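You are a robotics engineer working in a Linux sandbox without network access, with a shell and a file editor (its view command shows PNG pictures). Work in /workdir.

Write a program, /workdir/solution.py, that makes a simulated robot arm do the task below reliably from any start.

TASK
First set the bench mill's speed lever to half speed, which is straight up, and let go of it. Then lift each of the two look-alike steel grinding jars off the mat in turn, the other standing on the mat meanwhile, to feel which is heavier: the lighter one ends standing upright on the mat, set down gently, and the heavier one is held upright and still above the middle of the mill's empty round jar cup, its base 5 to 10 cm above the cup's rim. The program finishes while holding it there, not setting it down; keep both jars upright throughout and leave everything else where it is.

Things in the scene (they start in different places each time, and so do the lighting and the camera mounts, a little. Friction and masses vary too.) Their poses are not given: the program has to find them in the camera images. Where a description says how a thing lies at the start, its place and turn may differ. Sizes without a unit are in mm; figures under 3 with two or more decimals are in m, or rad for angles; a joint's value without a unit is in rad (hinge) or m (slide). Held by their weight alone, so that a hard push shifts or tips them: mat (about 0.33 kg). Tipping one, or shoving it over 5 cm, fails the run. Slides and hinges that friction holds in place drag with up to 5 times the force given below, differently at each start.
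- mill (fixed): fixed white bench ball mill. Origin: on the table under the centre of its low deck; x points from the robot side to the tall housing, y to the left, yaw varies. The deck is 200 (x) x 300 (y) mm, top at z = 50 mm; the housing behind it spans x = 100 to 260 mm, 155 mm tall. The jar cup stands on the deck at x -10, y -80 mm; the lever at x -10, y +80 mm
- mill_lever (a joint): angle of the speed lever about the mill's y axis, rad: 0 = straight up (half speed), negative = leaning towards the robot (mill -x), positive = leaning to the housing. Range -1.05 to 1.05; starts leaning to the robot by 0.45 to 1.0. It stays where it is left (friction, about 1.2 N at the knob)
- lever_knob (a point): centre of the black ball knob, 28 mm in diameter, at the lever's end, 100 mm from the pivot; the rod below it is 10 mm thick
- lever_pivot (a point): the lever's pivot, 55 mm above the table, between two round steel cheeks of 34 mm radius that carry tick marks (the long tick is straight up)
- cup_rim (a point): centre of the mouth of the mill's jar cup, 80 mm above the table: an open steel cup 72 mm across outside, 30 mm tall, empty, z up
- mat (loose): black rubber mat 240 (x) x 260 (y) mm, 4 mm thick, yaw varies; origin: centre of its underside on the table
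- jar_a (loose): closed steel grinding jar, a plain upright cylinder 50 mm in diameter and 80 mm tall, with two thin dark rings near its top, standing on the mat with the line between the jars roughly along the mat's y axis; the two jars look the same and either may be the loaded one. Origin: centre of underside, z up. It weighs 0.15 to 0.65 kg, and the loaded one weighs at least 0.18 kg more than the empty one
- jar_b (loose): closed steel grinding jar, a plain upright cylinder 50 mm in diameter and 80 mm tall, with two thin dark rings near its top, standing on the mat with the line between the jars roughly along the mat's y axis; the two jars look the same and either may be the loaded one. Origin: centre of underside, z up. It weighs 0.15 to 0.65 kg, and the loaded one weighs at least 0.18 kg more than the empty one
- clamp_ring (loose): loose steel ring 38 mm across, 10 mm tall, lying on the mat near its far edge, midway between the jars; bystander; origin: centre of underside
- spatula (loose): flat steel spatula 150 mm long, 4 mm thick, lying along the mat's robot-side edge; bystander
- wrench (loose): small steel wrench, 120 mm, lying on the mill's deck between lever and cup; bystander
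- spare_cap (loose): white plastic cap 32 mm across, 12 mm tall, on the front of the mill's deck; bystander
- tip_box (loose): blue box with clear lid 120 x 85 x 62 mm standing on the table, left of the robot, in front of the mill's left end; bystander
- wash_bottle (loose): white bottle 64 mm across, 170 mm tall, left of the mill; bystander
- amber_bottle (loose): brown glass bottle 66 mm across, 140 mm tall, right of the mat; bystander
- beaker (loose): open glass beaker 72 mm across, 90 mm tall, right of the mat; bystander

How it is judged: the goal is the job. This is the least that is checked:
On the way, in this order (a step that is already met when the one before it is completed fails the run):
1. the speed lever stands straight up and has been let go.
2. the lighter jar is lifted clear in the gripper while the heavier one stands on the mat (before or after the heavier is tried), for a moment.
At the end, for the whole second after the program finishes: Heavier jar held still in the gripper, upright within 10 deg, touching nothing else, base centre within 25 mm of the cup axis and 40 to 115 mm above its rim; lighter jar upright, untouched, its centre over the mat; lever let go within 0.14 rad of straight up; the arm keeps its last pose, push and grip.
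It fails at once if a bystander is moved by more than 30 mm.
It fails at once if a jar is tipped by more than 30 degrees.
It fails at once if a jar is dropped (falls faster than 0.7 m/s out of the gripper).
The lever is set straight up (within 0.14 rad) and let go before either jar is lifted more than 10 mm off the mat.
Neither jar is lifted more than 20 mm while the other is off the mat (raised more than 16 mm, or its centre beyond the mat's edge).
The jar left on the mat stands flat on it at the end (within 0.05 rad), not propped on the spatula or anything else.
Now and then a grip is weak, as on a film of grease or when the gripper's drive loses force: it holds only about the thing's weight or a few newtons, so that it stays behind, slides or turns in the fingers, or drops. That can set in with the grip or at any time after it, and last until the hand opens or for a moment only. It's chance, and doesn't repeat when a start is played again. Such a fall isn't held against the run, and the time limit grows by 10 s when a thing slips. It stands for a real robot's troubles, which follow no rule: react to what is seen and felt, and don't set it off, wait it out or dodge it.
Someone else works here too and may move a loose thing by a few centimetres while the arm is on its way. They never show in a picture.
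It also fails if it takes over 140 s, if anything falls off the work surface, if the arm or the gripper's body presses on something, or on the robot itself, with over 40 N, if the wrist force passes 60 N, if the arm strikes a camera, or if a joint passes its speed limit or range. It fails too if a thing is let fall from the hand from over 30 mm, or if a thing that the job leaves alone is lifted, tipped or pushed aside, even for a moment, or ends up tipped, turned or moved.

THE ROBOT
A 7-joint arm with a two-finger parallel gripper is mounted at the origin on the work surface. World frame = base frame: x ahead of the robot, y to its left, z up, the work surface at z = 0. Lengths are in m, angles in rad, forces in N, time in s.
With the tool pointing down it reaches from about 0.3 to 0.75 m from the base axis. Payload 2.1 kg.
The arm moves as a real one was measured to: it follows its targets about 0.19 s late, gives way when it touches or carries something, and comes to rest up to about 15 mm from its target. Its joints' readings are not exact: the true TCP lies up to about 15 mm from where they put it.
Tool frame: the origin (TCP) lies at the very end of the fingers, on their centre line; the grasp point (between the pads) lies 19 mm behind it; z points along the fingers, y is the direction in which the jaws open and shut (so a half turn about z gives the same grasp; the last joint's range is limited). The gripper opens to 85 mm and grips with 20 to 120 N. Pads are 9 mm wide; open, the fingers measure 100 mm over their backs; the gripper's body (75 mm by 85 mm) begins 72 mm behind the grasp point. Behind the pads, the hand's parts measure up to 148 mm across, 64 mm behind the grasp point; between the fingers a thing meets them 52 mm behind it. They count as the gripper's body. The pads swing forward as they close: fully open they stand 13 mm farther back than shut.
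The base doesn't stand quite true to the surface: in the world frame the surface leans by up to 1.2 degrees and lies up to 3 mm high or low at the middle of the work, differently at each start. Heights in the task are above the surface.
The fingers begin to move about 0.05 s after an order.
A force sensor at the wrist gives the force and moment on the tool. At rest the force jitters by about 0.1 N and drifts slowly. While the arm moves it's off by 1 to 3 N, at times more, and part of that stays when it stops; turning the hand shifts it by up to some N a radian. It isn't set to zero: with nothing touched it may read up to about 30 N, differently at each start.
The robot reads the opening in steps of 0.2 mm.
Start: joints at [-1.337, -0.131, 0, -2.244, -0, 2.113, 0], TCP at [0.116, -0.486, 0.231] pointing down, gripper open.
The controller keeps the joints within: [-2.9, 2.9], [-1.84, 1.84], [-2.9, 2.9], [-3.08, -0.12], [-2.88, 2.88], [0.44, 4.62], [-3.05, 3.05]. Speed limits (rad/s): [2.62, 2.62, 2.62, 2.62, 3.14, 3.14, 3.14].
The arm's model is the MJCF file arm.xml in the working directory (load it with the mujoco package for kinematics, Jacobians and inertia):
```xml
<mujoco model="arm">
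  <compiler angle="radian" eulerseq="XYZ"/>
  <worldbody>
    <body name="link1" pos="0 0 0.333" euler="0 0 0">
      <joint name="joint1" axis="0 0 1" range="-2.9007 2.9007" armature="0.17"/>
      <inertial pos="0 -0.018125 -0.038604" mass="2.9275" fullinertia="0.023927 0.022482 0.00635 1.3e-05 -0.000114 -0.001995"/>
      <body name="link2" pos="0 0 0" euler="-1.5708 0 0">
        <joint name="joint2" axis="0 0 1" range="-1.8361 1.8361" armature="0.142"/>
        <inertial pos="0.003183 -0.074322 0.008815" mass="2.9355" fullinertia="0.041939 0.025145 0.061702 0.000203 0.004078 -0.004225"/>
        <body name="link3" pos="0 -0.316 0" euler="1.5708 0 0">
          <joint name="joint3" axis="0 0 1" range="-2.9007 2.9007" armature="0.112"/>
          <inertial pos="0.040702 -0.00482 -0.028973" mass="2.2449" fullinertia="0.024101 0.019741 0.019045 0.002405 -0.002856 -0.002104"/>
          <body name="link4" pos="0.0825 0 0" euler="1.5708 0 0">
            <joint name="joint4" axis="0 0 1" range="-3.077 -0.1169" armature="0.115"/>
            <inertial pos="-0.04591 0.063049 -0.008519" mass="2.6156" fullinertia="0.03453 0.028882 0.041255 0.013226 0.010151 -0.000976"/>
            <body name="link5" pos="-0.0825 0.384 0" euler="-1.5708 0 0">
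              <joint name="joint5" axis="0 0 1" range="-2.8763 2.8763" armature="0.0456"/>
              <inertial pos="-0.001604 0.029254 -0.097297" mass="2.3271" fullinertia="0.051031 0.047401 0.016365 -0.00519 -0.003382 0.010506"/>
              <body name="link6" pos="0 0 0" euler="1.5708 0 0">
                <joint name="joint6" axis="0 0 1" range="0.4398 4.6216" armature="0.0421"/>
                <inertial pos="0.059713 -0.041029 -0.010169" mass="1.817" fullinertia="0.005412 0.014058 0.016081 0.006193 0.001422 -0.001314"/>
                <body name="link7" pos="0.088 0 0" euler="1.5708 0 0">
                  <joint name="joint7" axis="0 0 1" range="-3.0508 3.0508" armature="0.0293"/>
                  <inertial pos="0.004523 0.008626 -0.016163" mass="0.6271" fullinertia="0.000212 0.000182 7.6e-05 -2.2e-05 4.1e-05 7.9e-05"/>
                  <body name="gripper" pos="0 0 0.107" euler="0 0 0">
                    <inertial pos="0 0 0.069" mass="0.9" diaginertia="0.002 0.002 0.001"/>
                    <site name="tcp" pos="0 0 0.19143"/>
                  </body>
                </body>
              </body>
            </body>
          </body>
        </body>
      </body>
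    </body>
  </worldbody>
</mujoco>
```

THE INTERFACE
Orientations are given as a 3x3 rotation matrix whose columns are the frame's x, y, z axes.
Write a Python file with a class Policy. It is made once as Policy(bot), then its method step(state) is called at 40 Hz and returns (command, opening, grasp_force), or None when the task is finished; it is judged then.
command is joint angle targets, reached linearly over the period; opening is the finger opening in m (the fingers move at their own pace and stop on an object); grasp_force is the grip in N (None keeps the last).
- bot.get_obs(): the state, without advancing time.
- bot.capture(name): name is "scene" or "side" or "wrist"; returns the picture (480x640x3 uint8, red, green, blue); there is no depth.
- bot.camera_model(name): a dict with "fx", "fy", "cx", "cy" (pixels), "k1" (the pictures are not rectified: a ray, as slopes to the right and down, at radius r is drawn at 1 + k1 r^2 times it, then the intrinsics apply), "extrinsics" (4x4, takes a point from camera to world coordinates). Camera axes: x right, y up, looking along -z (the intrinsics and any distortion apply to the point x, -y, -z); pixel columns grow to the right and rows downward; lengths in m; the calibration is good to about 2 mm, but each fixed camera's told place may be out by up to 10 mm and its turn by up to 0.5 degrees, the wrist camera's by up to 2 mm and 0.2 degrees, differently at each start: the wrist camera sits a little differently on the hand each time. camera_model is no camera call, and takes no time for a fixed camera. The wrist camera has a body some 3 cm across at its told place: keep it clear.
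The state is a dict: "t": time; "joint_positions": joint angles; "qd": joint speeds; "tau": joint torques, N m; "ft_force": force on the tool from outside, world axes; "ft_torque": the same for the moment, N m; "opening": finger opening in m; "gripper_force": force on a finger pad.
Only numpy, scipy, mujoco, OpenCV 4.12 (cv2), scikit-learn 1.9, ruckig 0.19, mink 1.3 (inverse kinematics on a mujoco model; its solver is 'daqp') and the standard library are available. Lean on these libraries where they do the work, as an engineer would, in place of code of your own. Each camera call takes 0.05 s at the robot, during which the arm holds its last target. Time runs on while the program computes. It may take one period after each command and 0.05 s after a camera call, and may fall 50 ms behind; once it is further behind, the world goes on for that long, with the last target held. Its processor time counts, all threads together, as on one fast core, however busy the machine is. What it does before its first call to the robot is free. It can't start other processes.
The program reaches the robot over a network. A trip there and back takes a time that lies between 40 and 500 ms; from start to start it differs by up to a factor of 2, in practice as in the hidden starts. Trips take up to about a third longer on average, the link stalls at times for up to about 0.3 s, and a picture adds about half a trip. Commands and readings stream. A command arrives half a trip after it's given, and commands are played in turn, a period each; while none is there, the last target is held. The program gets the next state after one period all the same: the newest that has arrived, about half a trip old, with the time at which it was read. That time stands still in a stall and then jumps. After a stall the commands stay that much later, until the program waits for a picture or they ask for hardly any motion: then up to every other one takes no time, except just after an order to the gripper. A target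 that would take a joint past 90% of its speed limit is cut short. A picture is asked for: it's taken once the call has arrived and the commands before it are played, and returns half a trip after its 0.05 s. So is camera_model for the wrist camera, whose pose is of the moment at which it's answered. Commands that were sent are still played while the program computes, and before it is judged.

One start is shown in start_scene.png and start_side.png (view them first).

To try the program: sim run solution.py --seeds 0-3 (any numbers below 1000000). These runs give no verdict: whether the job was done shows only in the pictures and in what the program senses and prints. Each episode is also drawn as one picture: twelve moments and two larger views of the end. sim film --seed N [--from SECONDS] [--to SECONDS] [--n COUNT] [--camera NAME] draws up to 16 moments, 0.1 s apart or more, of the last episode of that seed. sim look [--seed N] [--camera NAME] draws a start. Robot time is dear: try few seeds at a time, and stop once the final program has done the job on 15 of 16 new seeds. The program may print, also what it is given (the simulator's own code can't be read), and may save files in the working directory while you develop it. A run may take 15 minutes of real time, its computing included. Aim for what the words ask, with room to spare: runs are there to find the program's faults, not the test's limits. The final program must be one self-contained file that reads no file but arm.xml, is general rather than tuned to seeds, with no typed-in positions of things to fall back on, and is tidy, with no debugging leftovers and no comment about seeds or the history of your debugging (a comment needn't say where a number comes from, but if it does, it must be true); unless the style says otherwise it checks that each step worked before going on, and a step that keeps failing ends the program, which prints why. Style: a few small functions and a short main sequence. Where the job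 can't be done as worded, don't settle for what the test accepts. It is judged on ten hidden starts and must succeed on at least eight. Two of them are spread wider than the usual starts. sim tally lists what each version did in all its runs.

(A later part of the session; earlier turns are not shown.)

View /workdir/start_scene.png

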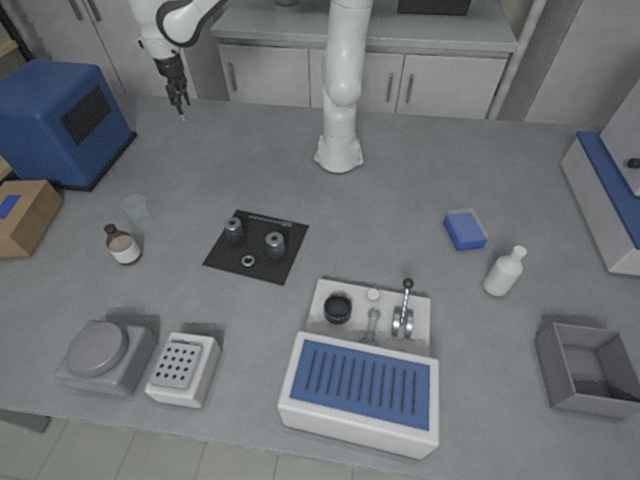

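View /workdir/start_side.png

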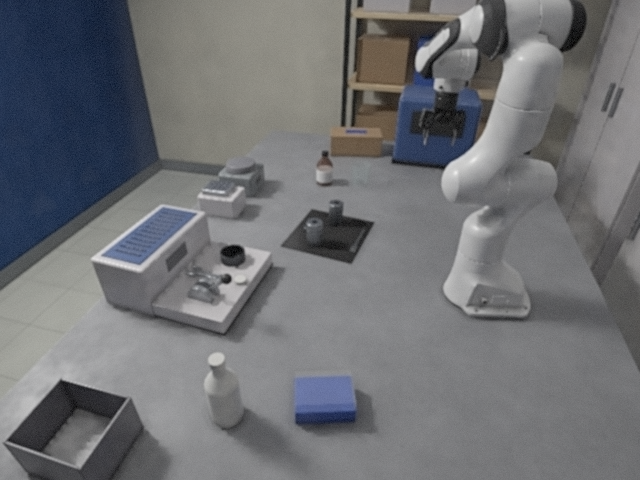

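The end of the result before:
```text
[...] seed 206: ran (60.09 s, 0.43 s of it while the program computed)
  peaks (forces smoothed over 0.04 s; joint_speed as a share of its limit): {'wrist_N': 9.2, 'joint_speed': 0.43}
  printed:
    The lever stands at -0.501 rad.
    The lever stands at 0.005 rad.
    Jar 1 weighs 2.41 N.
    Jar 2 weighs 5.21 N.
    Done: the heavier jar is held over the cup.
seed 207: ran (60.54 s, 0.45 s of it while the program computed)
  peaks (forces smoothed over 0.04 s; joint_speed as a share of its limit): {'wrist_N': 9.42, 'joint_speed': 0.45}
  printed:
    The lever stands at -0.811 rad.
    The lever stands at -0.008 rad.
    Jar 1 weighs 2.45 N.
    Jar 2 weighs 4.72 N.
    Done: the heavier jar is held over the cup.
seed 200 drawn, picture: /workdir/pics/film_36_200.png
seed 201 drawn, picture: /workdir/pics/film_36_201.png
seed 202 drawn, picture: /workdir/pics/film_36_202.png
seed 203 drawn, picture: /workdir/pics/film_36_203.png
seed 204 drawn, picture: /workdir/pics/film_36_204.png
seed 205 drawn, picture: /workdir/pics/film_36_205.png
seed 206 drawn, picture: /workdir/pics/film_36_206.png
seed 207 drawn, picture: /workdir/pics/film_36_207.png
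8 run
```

```bash
cd /workdir; sim run solution.py --seeds 208-215; python -c "
import cv2,glob,numpy as np
for name,R in (('a',range(200,208)),('b',range(208,216))):
    T=[]
    for k in R:
        im=cv2.imread(glob.glob(f'pics/film_*_{k}.png')[-1]); t=np.hstack([im[:225,:300],im[450:675,900:]]); 
        c=np.hstack([cv2.resize(np.vstack([im[:225,:300],im[450:675,900:]]),(300,450)),im[675:,150:480],im[675+100:,600:1050].repeat(1,0) if False else im[675:,680:1030]]); cv2.putText(c,str(k),(310,40),0,1,(0,0,255),2); T.append(c)
    cv2.imwrite(f'pics/{name}.png',np.vstack([np.hstack(T[i:i+2]) for i in range(0,8,2)]))
"
```

View /workdir/pics/a.png

View /workdir/pics/b.png

```text
seed 208: ran (76.68 s, 0.33 s of it while the program computed)
  peaks (forces smoothed over 0.04 s; joint_speed as a share of its limit): {'wrist_N': 11.05, 'joint_speed': 0.44}
  printed:
    The lever stands at -0.683 rad.
    The lever stands at 0.002 rad.
    Jar 1 weighs 4.55 N.
    Jar 2 weighs 2.38 N.
    Jar 1 weighs 4.58 N.
    Done: the heavier jar is held over the cup.
seed 209: ran (75.66 s, 0.34 s of it while the program computed)
  peaks (forces smoothed over 0.04 s; joint_speed as a share of its limit): {'wrist_N': 7.64, 'joint_speed': 0.42}
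  printed:
    The lever stands at -0.992 rad.
    The lever stands at -0.008 rad.
    Jar 1 weighs 5.97 N.
    Jar 2 weighs 2.29 N.
    Jar 1 weighs 5.72 N.
    Done: the heavier jar is held over the cup.
seed 210: ran (102.69 s, 0.51 s of it while the program computed)
  peaks (forces smoothed over 0.04 s; joint_speed as a share of its limit): {'wrist_N': 12.49, 'joint_speed': 0.45}
  printed:
    The lever stands at -0.888 rad.
    The lever stands at -0.001 rad.
    Jar 1 weighs 4.67 N.
    58 s, weigh: the lid between the fingers is not in sight.
    Jar 2 weighs 1.81 N.
    Jar 1 weighs 4.58 N.
    Done: the heavier jar is held over the cup.
seed 211: ran (61.59 s, 0.39 s of it while the program computed)
  peaks (forces smoothed over 0.04 s; joint_speed as a share of its limit): {'wrist_N': 7.04, 'joint_speed': 0.46}
  printed:
    The lever stands at -0.768 rad.
    The lever stands at 0.005 rad.
    Jar 1 weighs 2.11 N.
    Jar 2 weighs 5.80 N.
    Done: the heavier jar is held over the cup.
seed 212: ran (76.18 s, 0.47 s of it while the program computed)
  peaks (forces smoothed over 0.04 s; joint_speed as a share of its limit): {'wrist_N': 8.39, 'joint_speed': 0.42}
  printed:
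    The lever stands at -0.572 rad.
    The lever stands at -0.016 rad.
    Jar 1 weighs 4.88 N.
    Jar 2 weighs 2.33 N.
    Jar 1 weighs 5.01 N.
    Done: the heavier jar is held over the cup.
seed 213: ran (67.07 s, 0.37 s of it while the program computed)
  peaks (forces smoothed over 0.04 s; joint_speed as a share of its limit): {'wrist_N': 9.09, 'joint_speed': 0.45}
  printed:
    The lever stands at -0.993 rad.
    The lever stands at -0.006 rad.
    Jar 1 weighs 1.96 N.
    Jar 2 weighs 5.09 N.
    Done: the heavier jar is held over the cup.
seed 214: ran (62.18 s, 0.29 s of it while the program computed)
  peaks (forces smoothed over 0.04 s; joint_speed as a share of its limit): {'wrist_N': 12.59, 'joint_speed': 0.48}
  printed:
    The lever stands at -0.558 rad.
    The lever stands at -0.008 rad.
    Jar 1 weighs 2.29 N.
    Jar 2 weighs 5.00 N.
    Done: the heavier jar is held over the cup.
seed 215: ran (78.15 s, 0.64 s of it while the program computed)
  peaks (forces smoothed over 0.04 s; joint_speed as a share of its limit): {'wrist_N': 10.14, 'joint_speed': 0.42}
  printed:
    The lever stands at -0.509 rad.
    The lever stands at -0.003 rad.
    Jar 1 weighs 5.05 N.
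    Jar 2 weighs 2.33 N.
    Jar 1 weighs 5.39 N.
    Done: the heavier jar is held over the cup.
seed 208 drawn, picture: /workdir/pics/film_44_208.png
seed 209 drawn, picture: /workdir/pics/film_44_209.png
seed 210 drawn, picture: /workdir/pics/film_44_210.png
seed 211 drawn, picture: /workdir/pics/film_44_211.png
seed 212 drawn, picture: /workdir/pics/film_44_212.png
seed 213 drawn, picture: /workdir/pics/film_44_213.png
seed 214 drawn, picture: /workdir/pics/film_44_214.png
seed 215 drawn, picture: /workdir/pics/film_44_215.png
8 run
```

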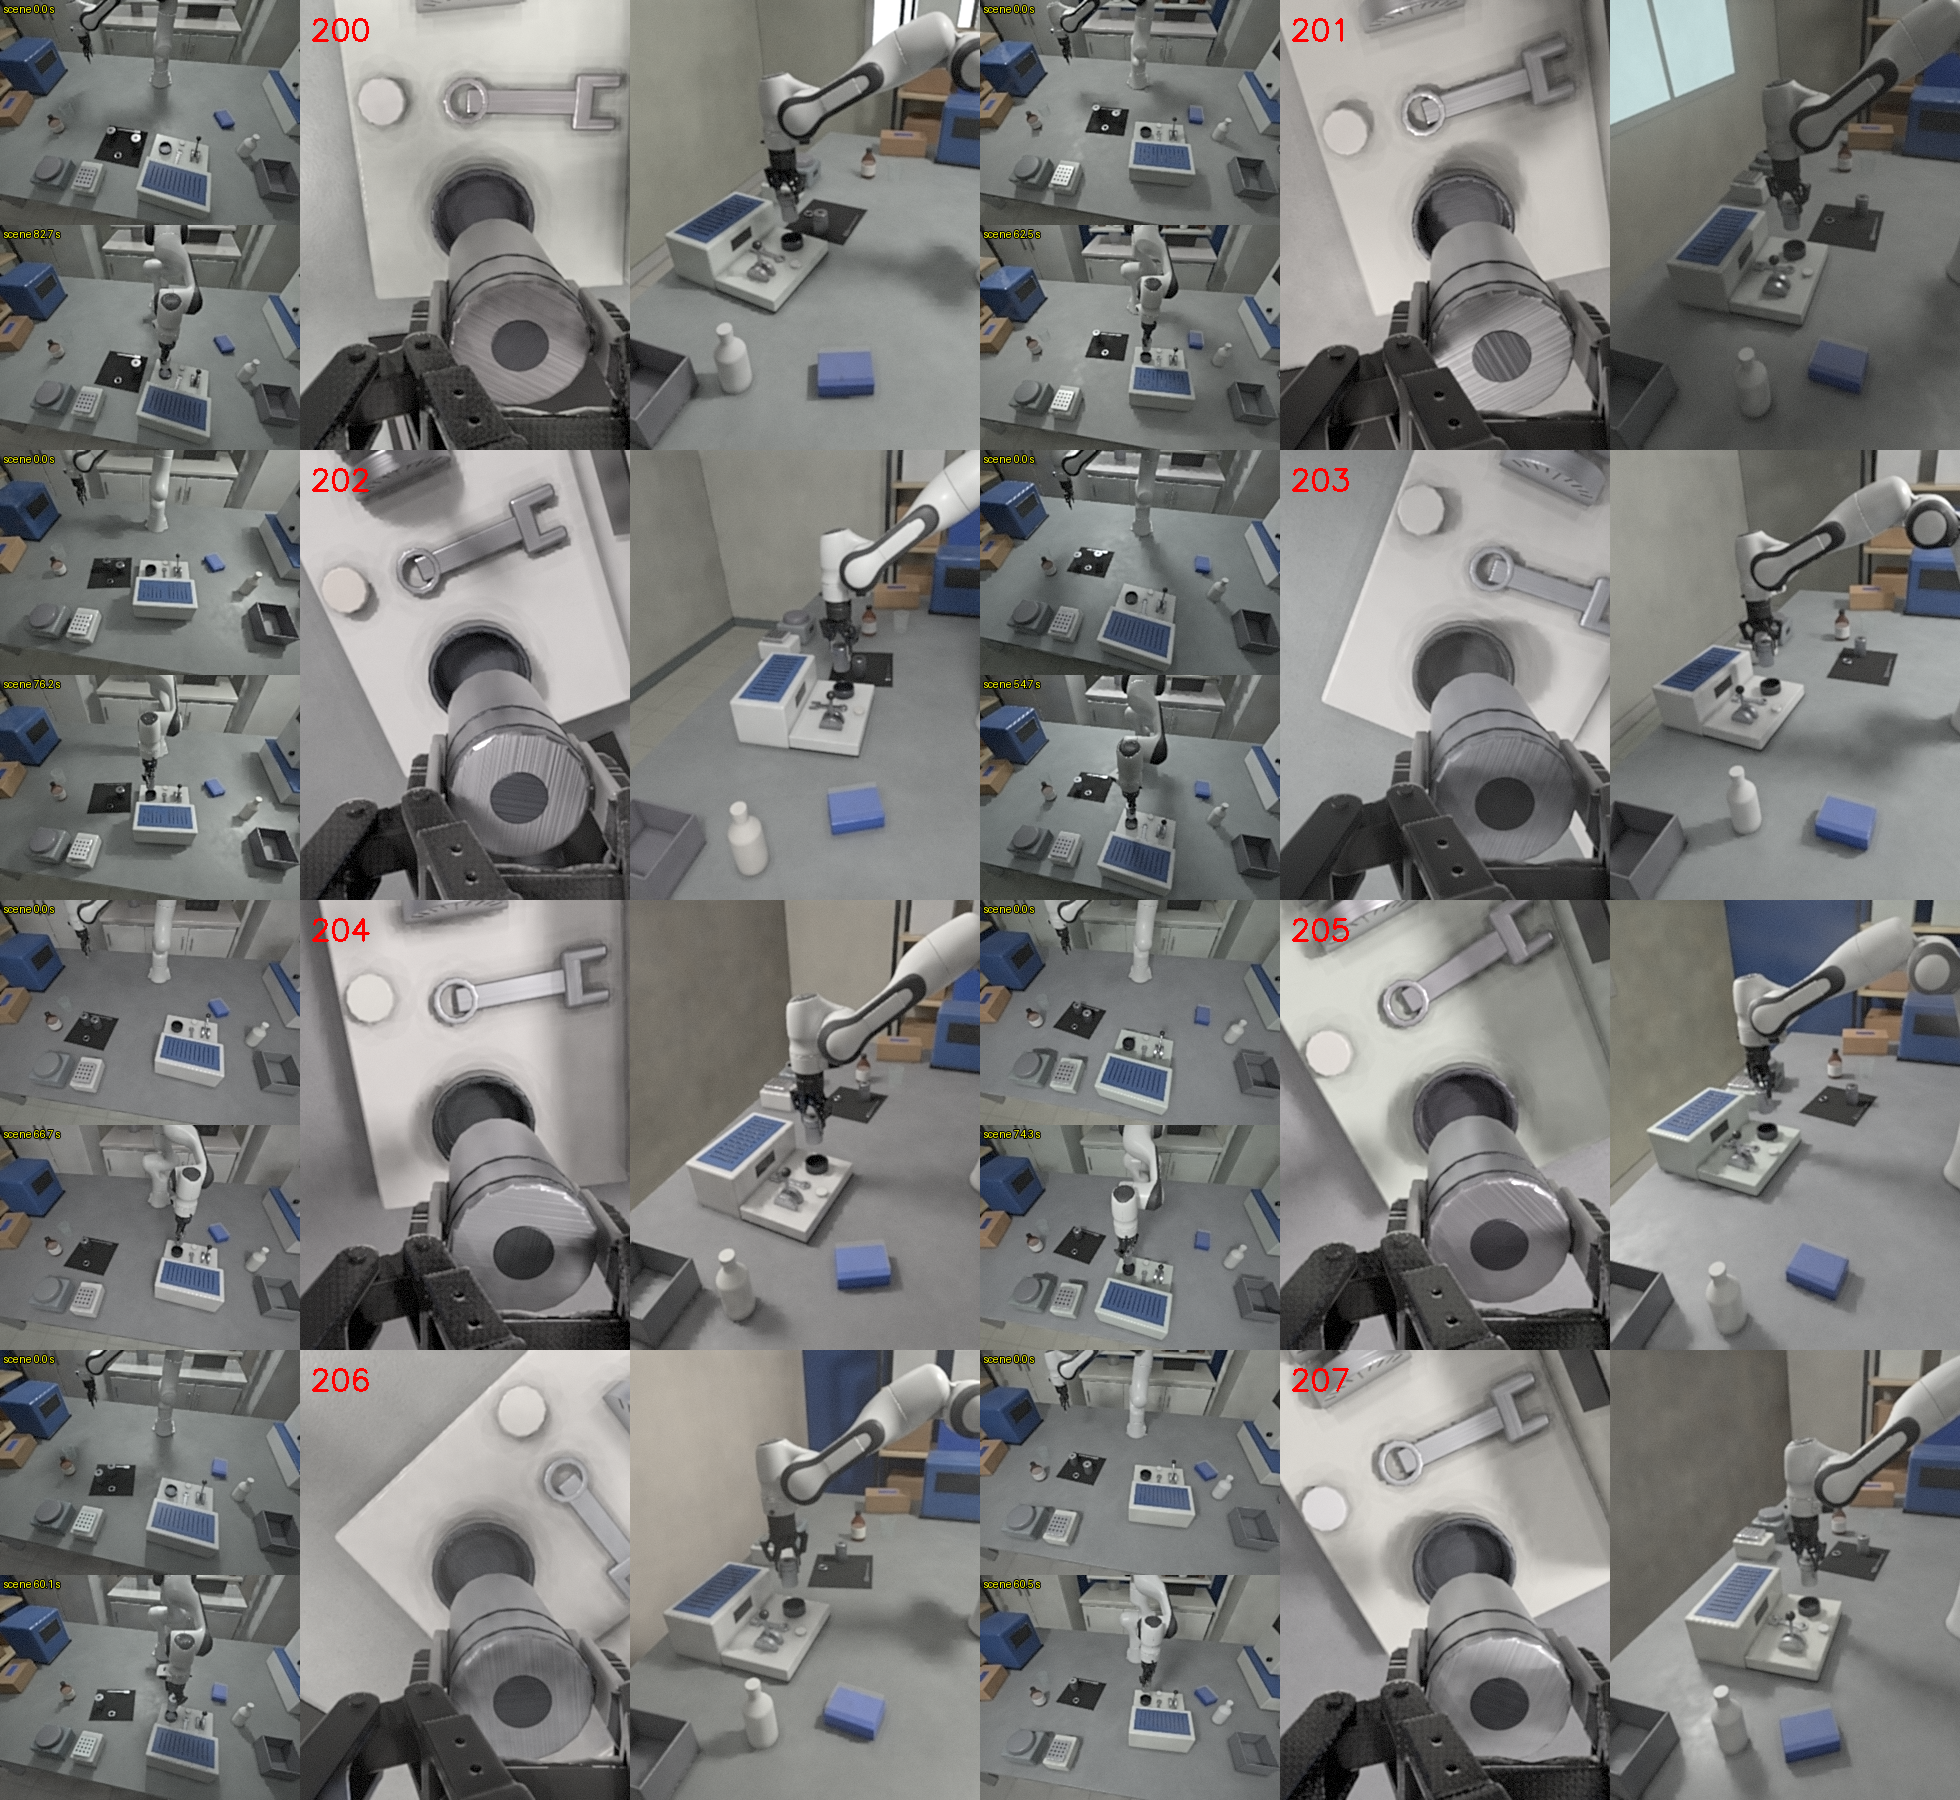

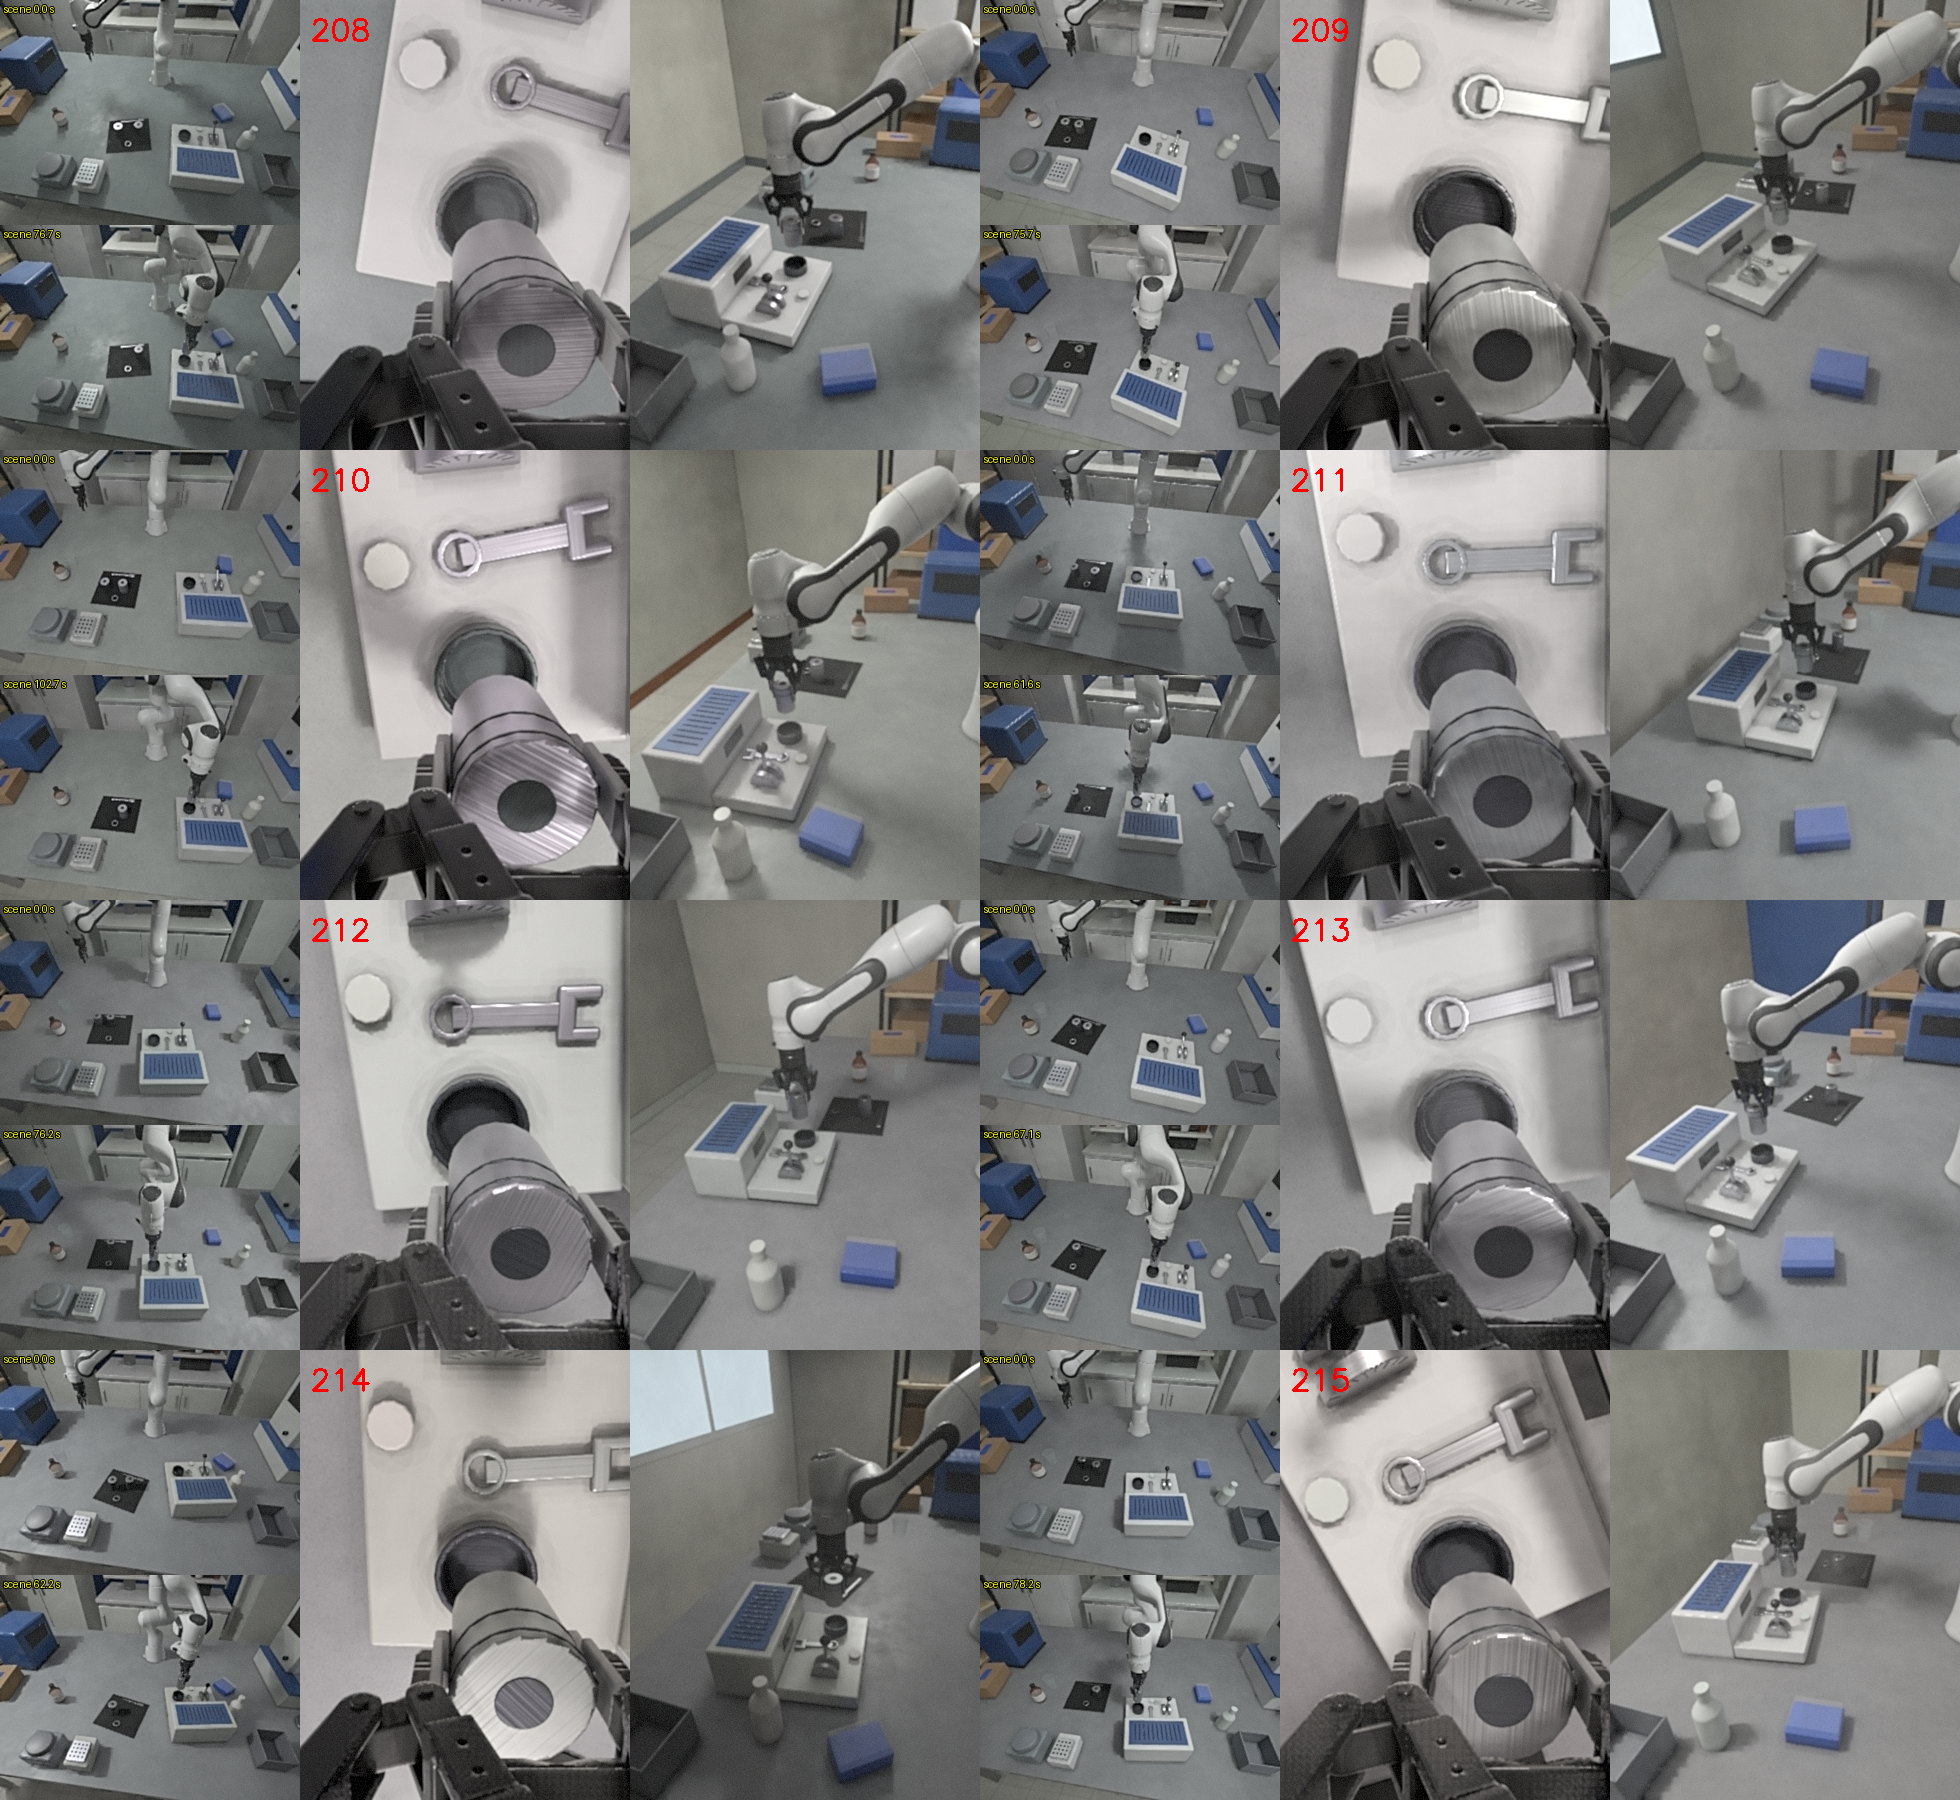

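```bash
cd /workdir; sim film --seed 210 --from 54 --to 64 --n 12 --camera wrist; sim tally; md5sum solution.py; cp pics/part_*_210.png pics/a.png
```

View /workdir/pics/a.png

```text
picture: /workdir/pics/part_3_210.png
version 1, dev/p0.py: 2 runs, on seeds 1-2; peak wrist force 0 N, highest fall 0 mm, largest shift of a thing to be left alone 0 mm
version 2, dev/p1.py: 3 runs, on seeds 1-3; peak wrist force 2 N, highest fall 0 mm, largest shift of a thing to be left alone 0 mm
version 3, dev/logged.py: 1 runs, on seeds 1; peak wrist force 2 N, highest fall 0 mm, largest shift of a thing to be left alone 0 mm
version 4, dev/logged.py: 1 runs, on seeds 1; peak wrist force 9 N, highest fall 26 mm, largest shift of a thing to be left alone 0 mm
version 5, dev/logged.py: 3 runs, on seeds 1-3; peak wrist force 10 N, highest fall 0 mm, largest shift of a thing to be left alone 0 mm
version 6, dev/logged.py: 6 runs, on seeds 4-9; peak wrist force 10 N, highest fall 0 mm, largest shift of a thing to be left alone 0 mm
version 7, dev/faulty.py: 2 runs, on seeds 1-2; peak wrist force 12 N, highest fall 0 mm, largest shift of a thing to be left alone 0 mm
version 8, dev/faulty.py: 1 runs, on seeds 4; peak wrist force 10 N, highest fall 0 mm, largest shift of a thing to be left alone 0 mm
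version 9, solution.py: 8 runs, on seeds 100-107; peak wrist force 10 N, highest fall 0 mm, largest shift of a thing to be left alone 0 mm
version 10, dev/short.py: 1 runs, on seeds 102; peak wrist force 2 N, highest fall 0 mm, largest shift of a thing to be left alone 0 mm
version 11, solution.py as it stands: 16 runs, on seeds 200-215; peak wrist force 13 N, highest fall 0 mm, largest shift of a thing to be left alone 0 mm
8fd5dbb3d8ff1d56254a7ab317771f92  solution.py
```

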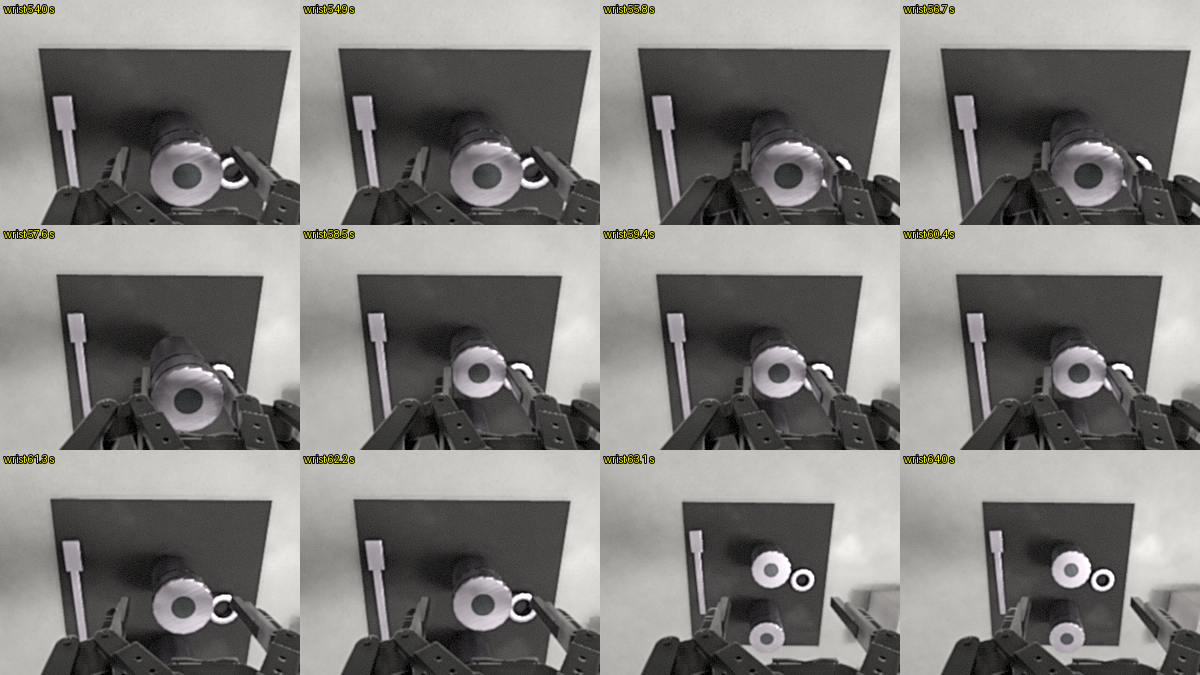

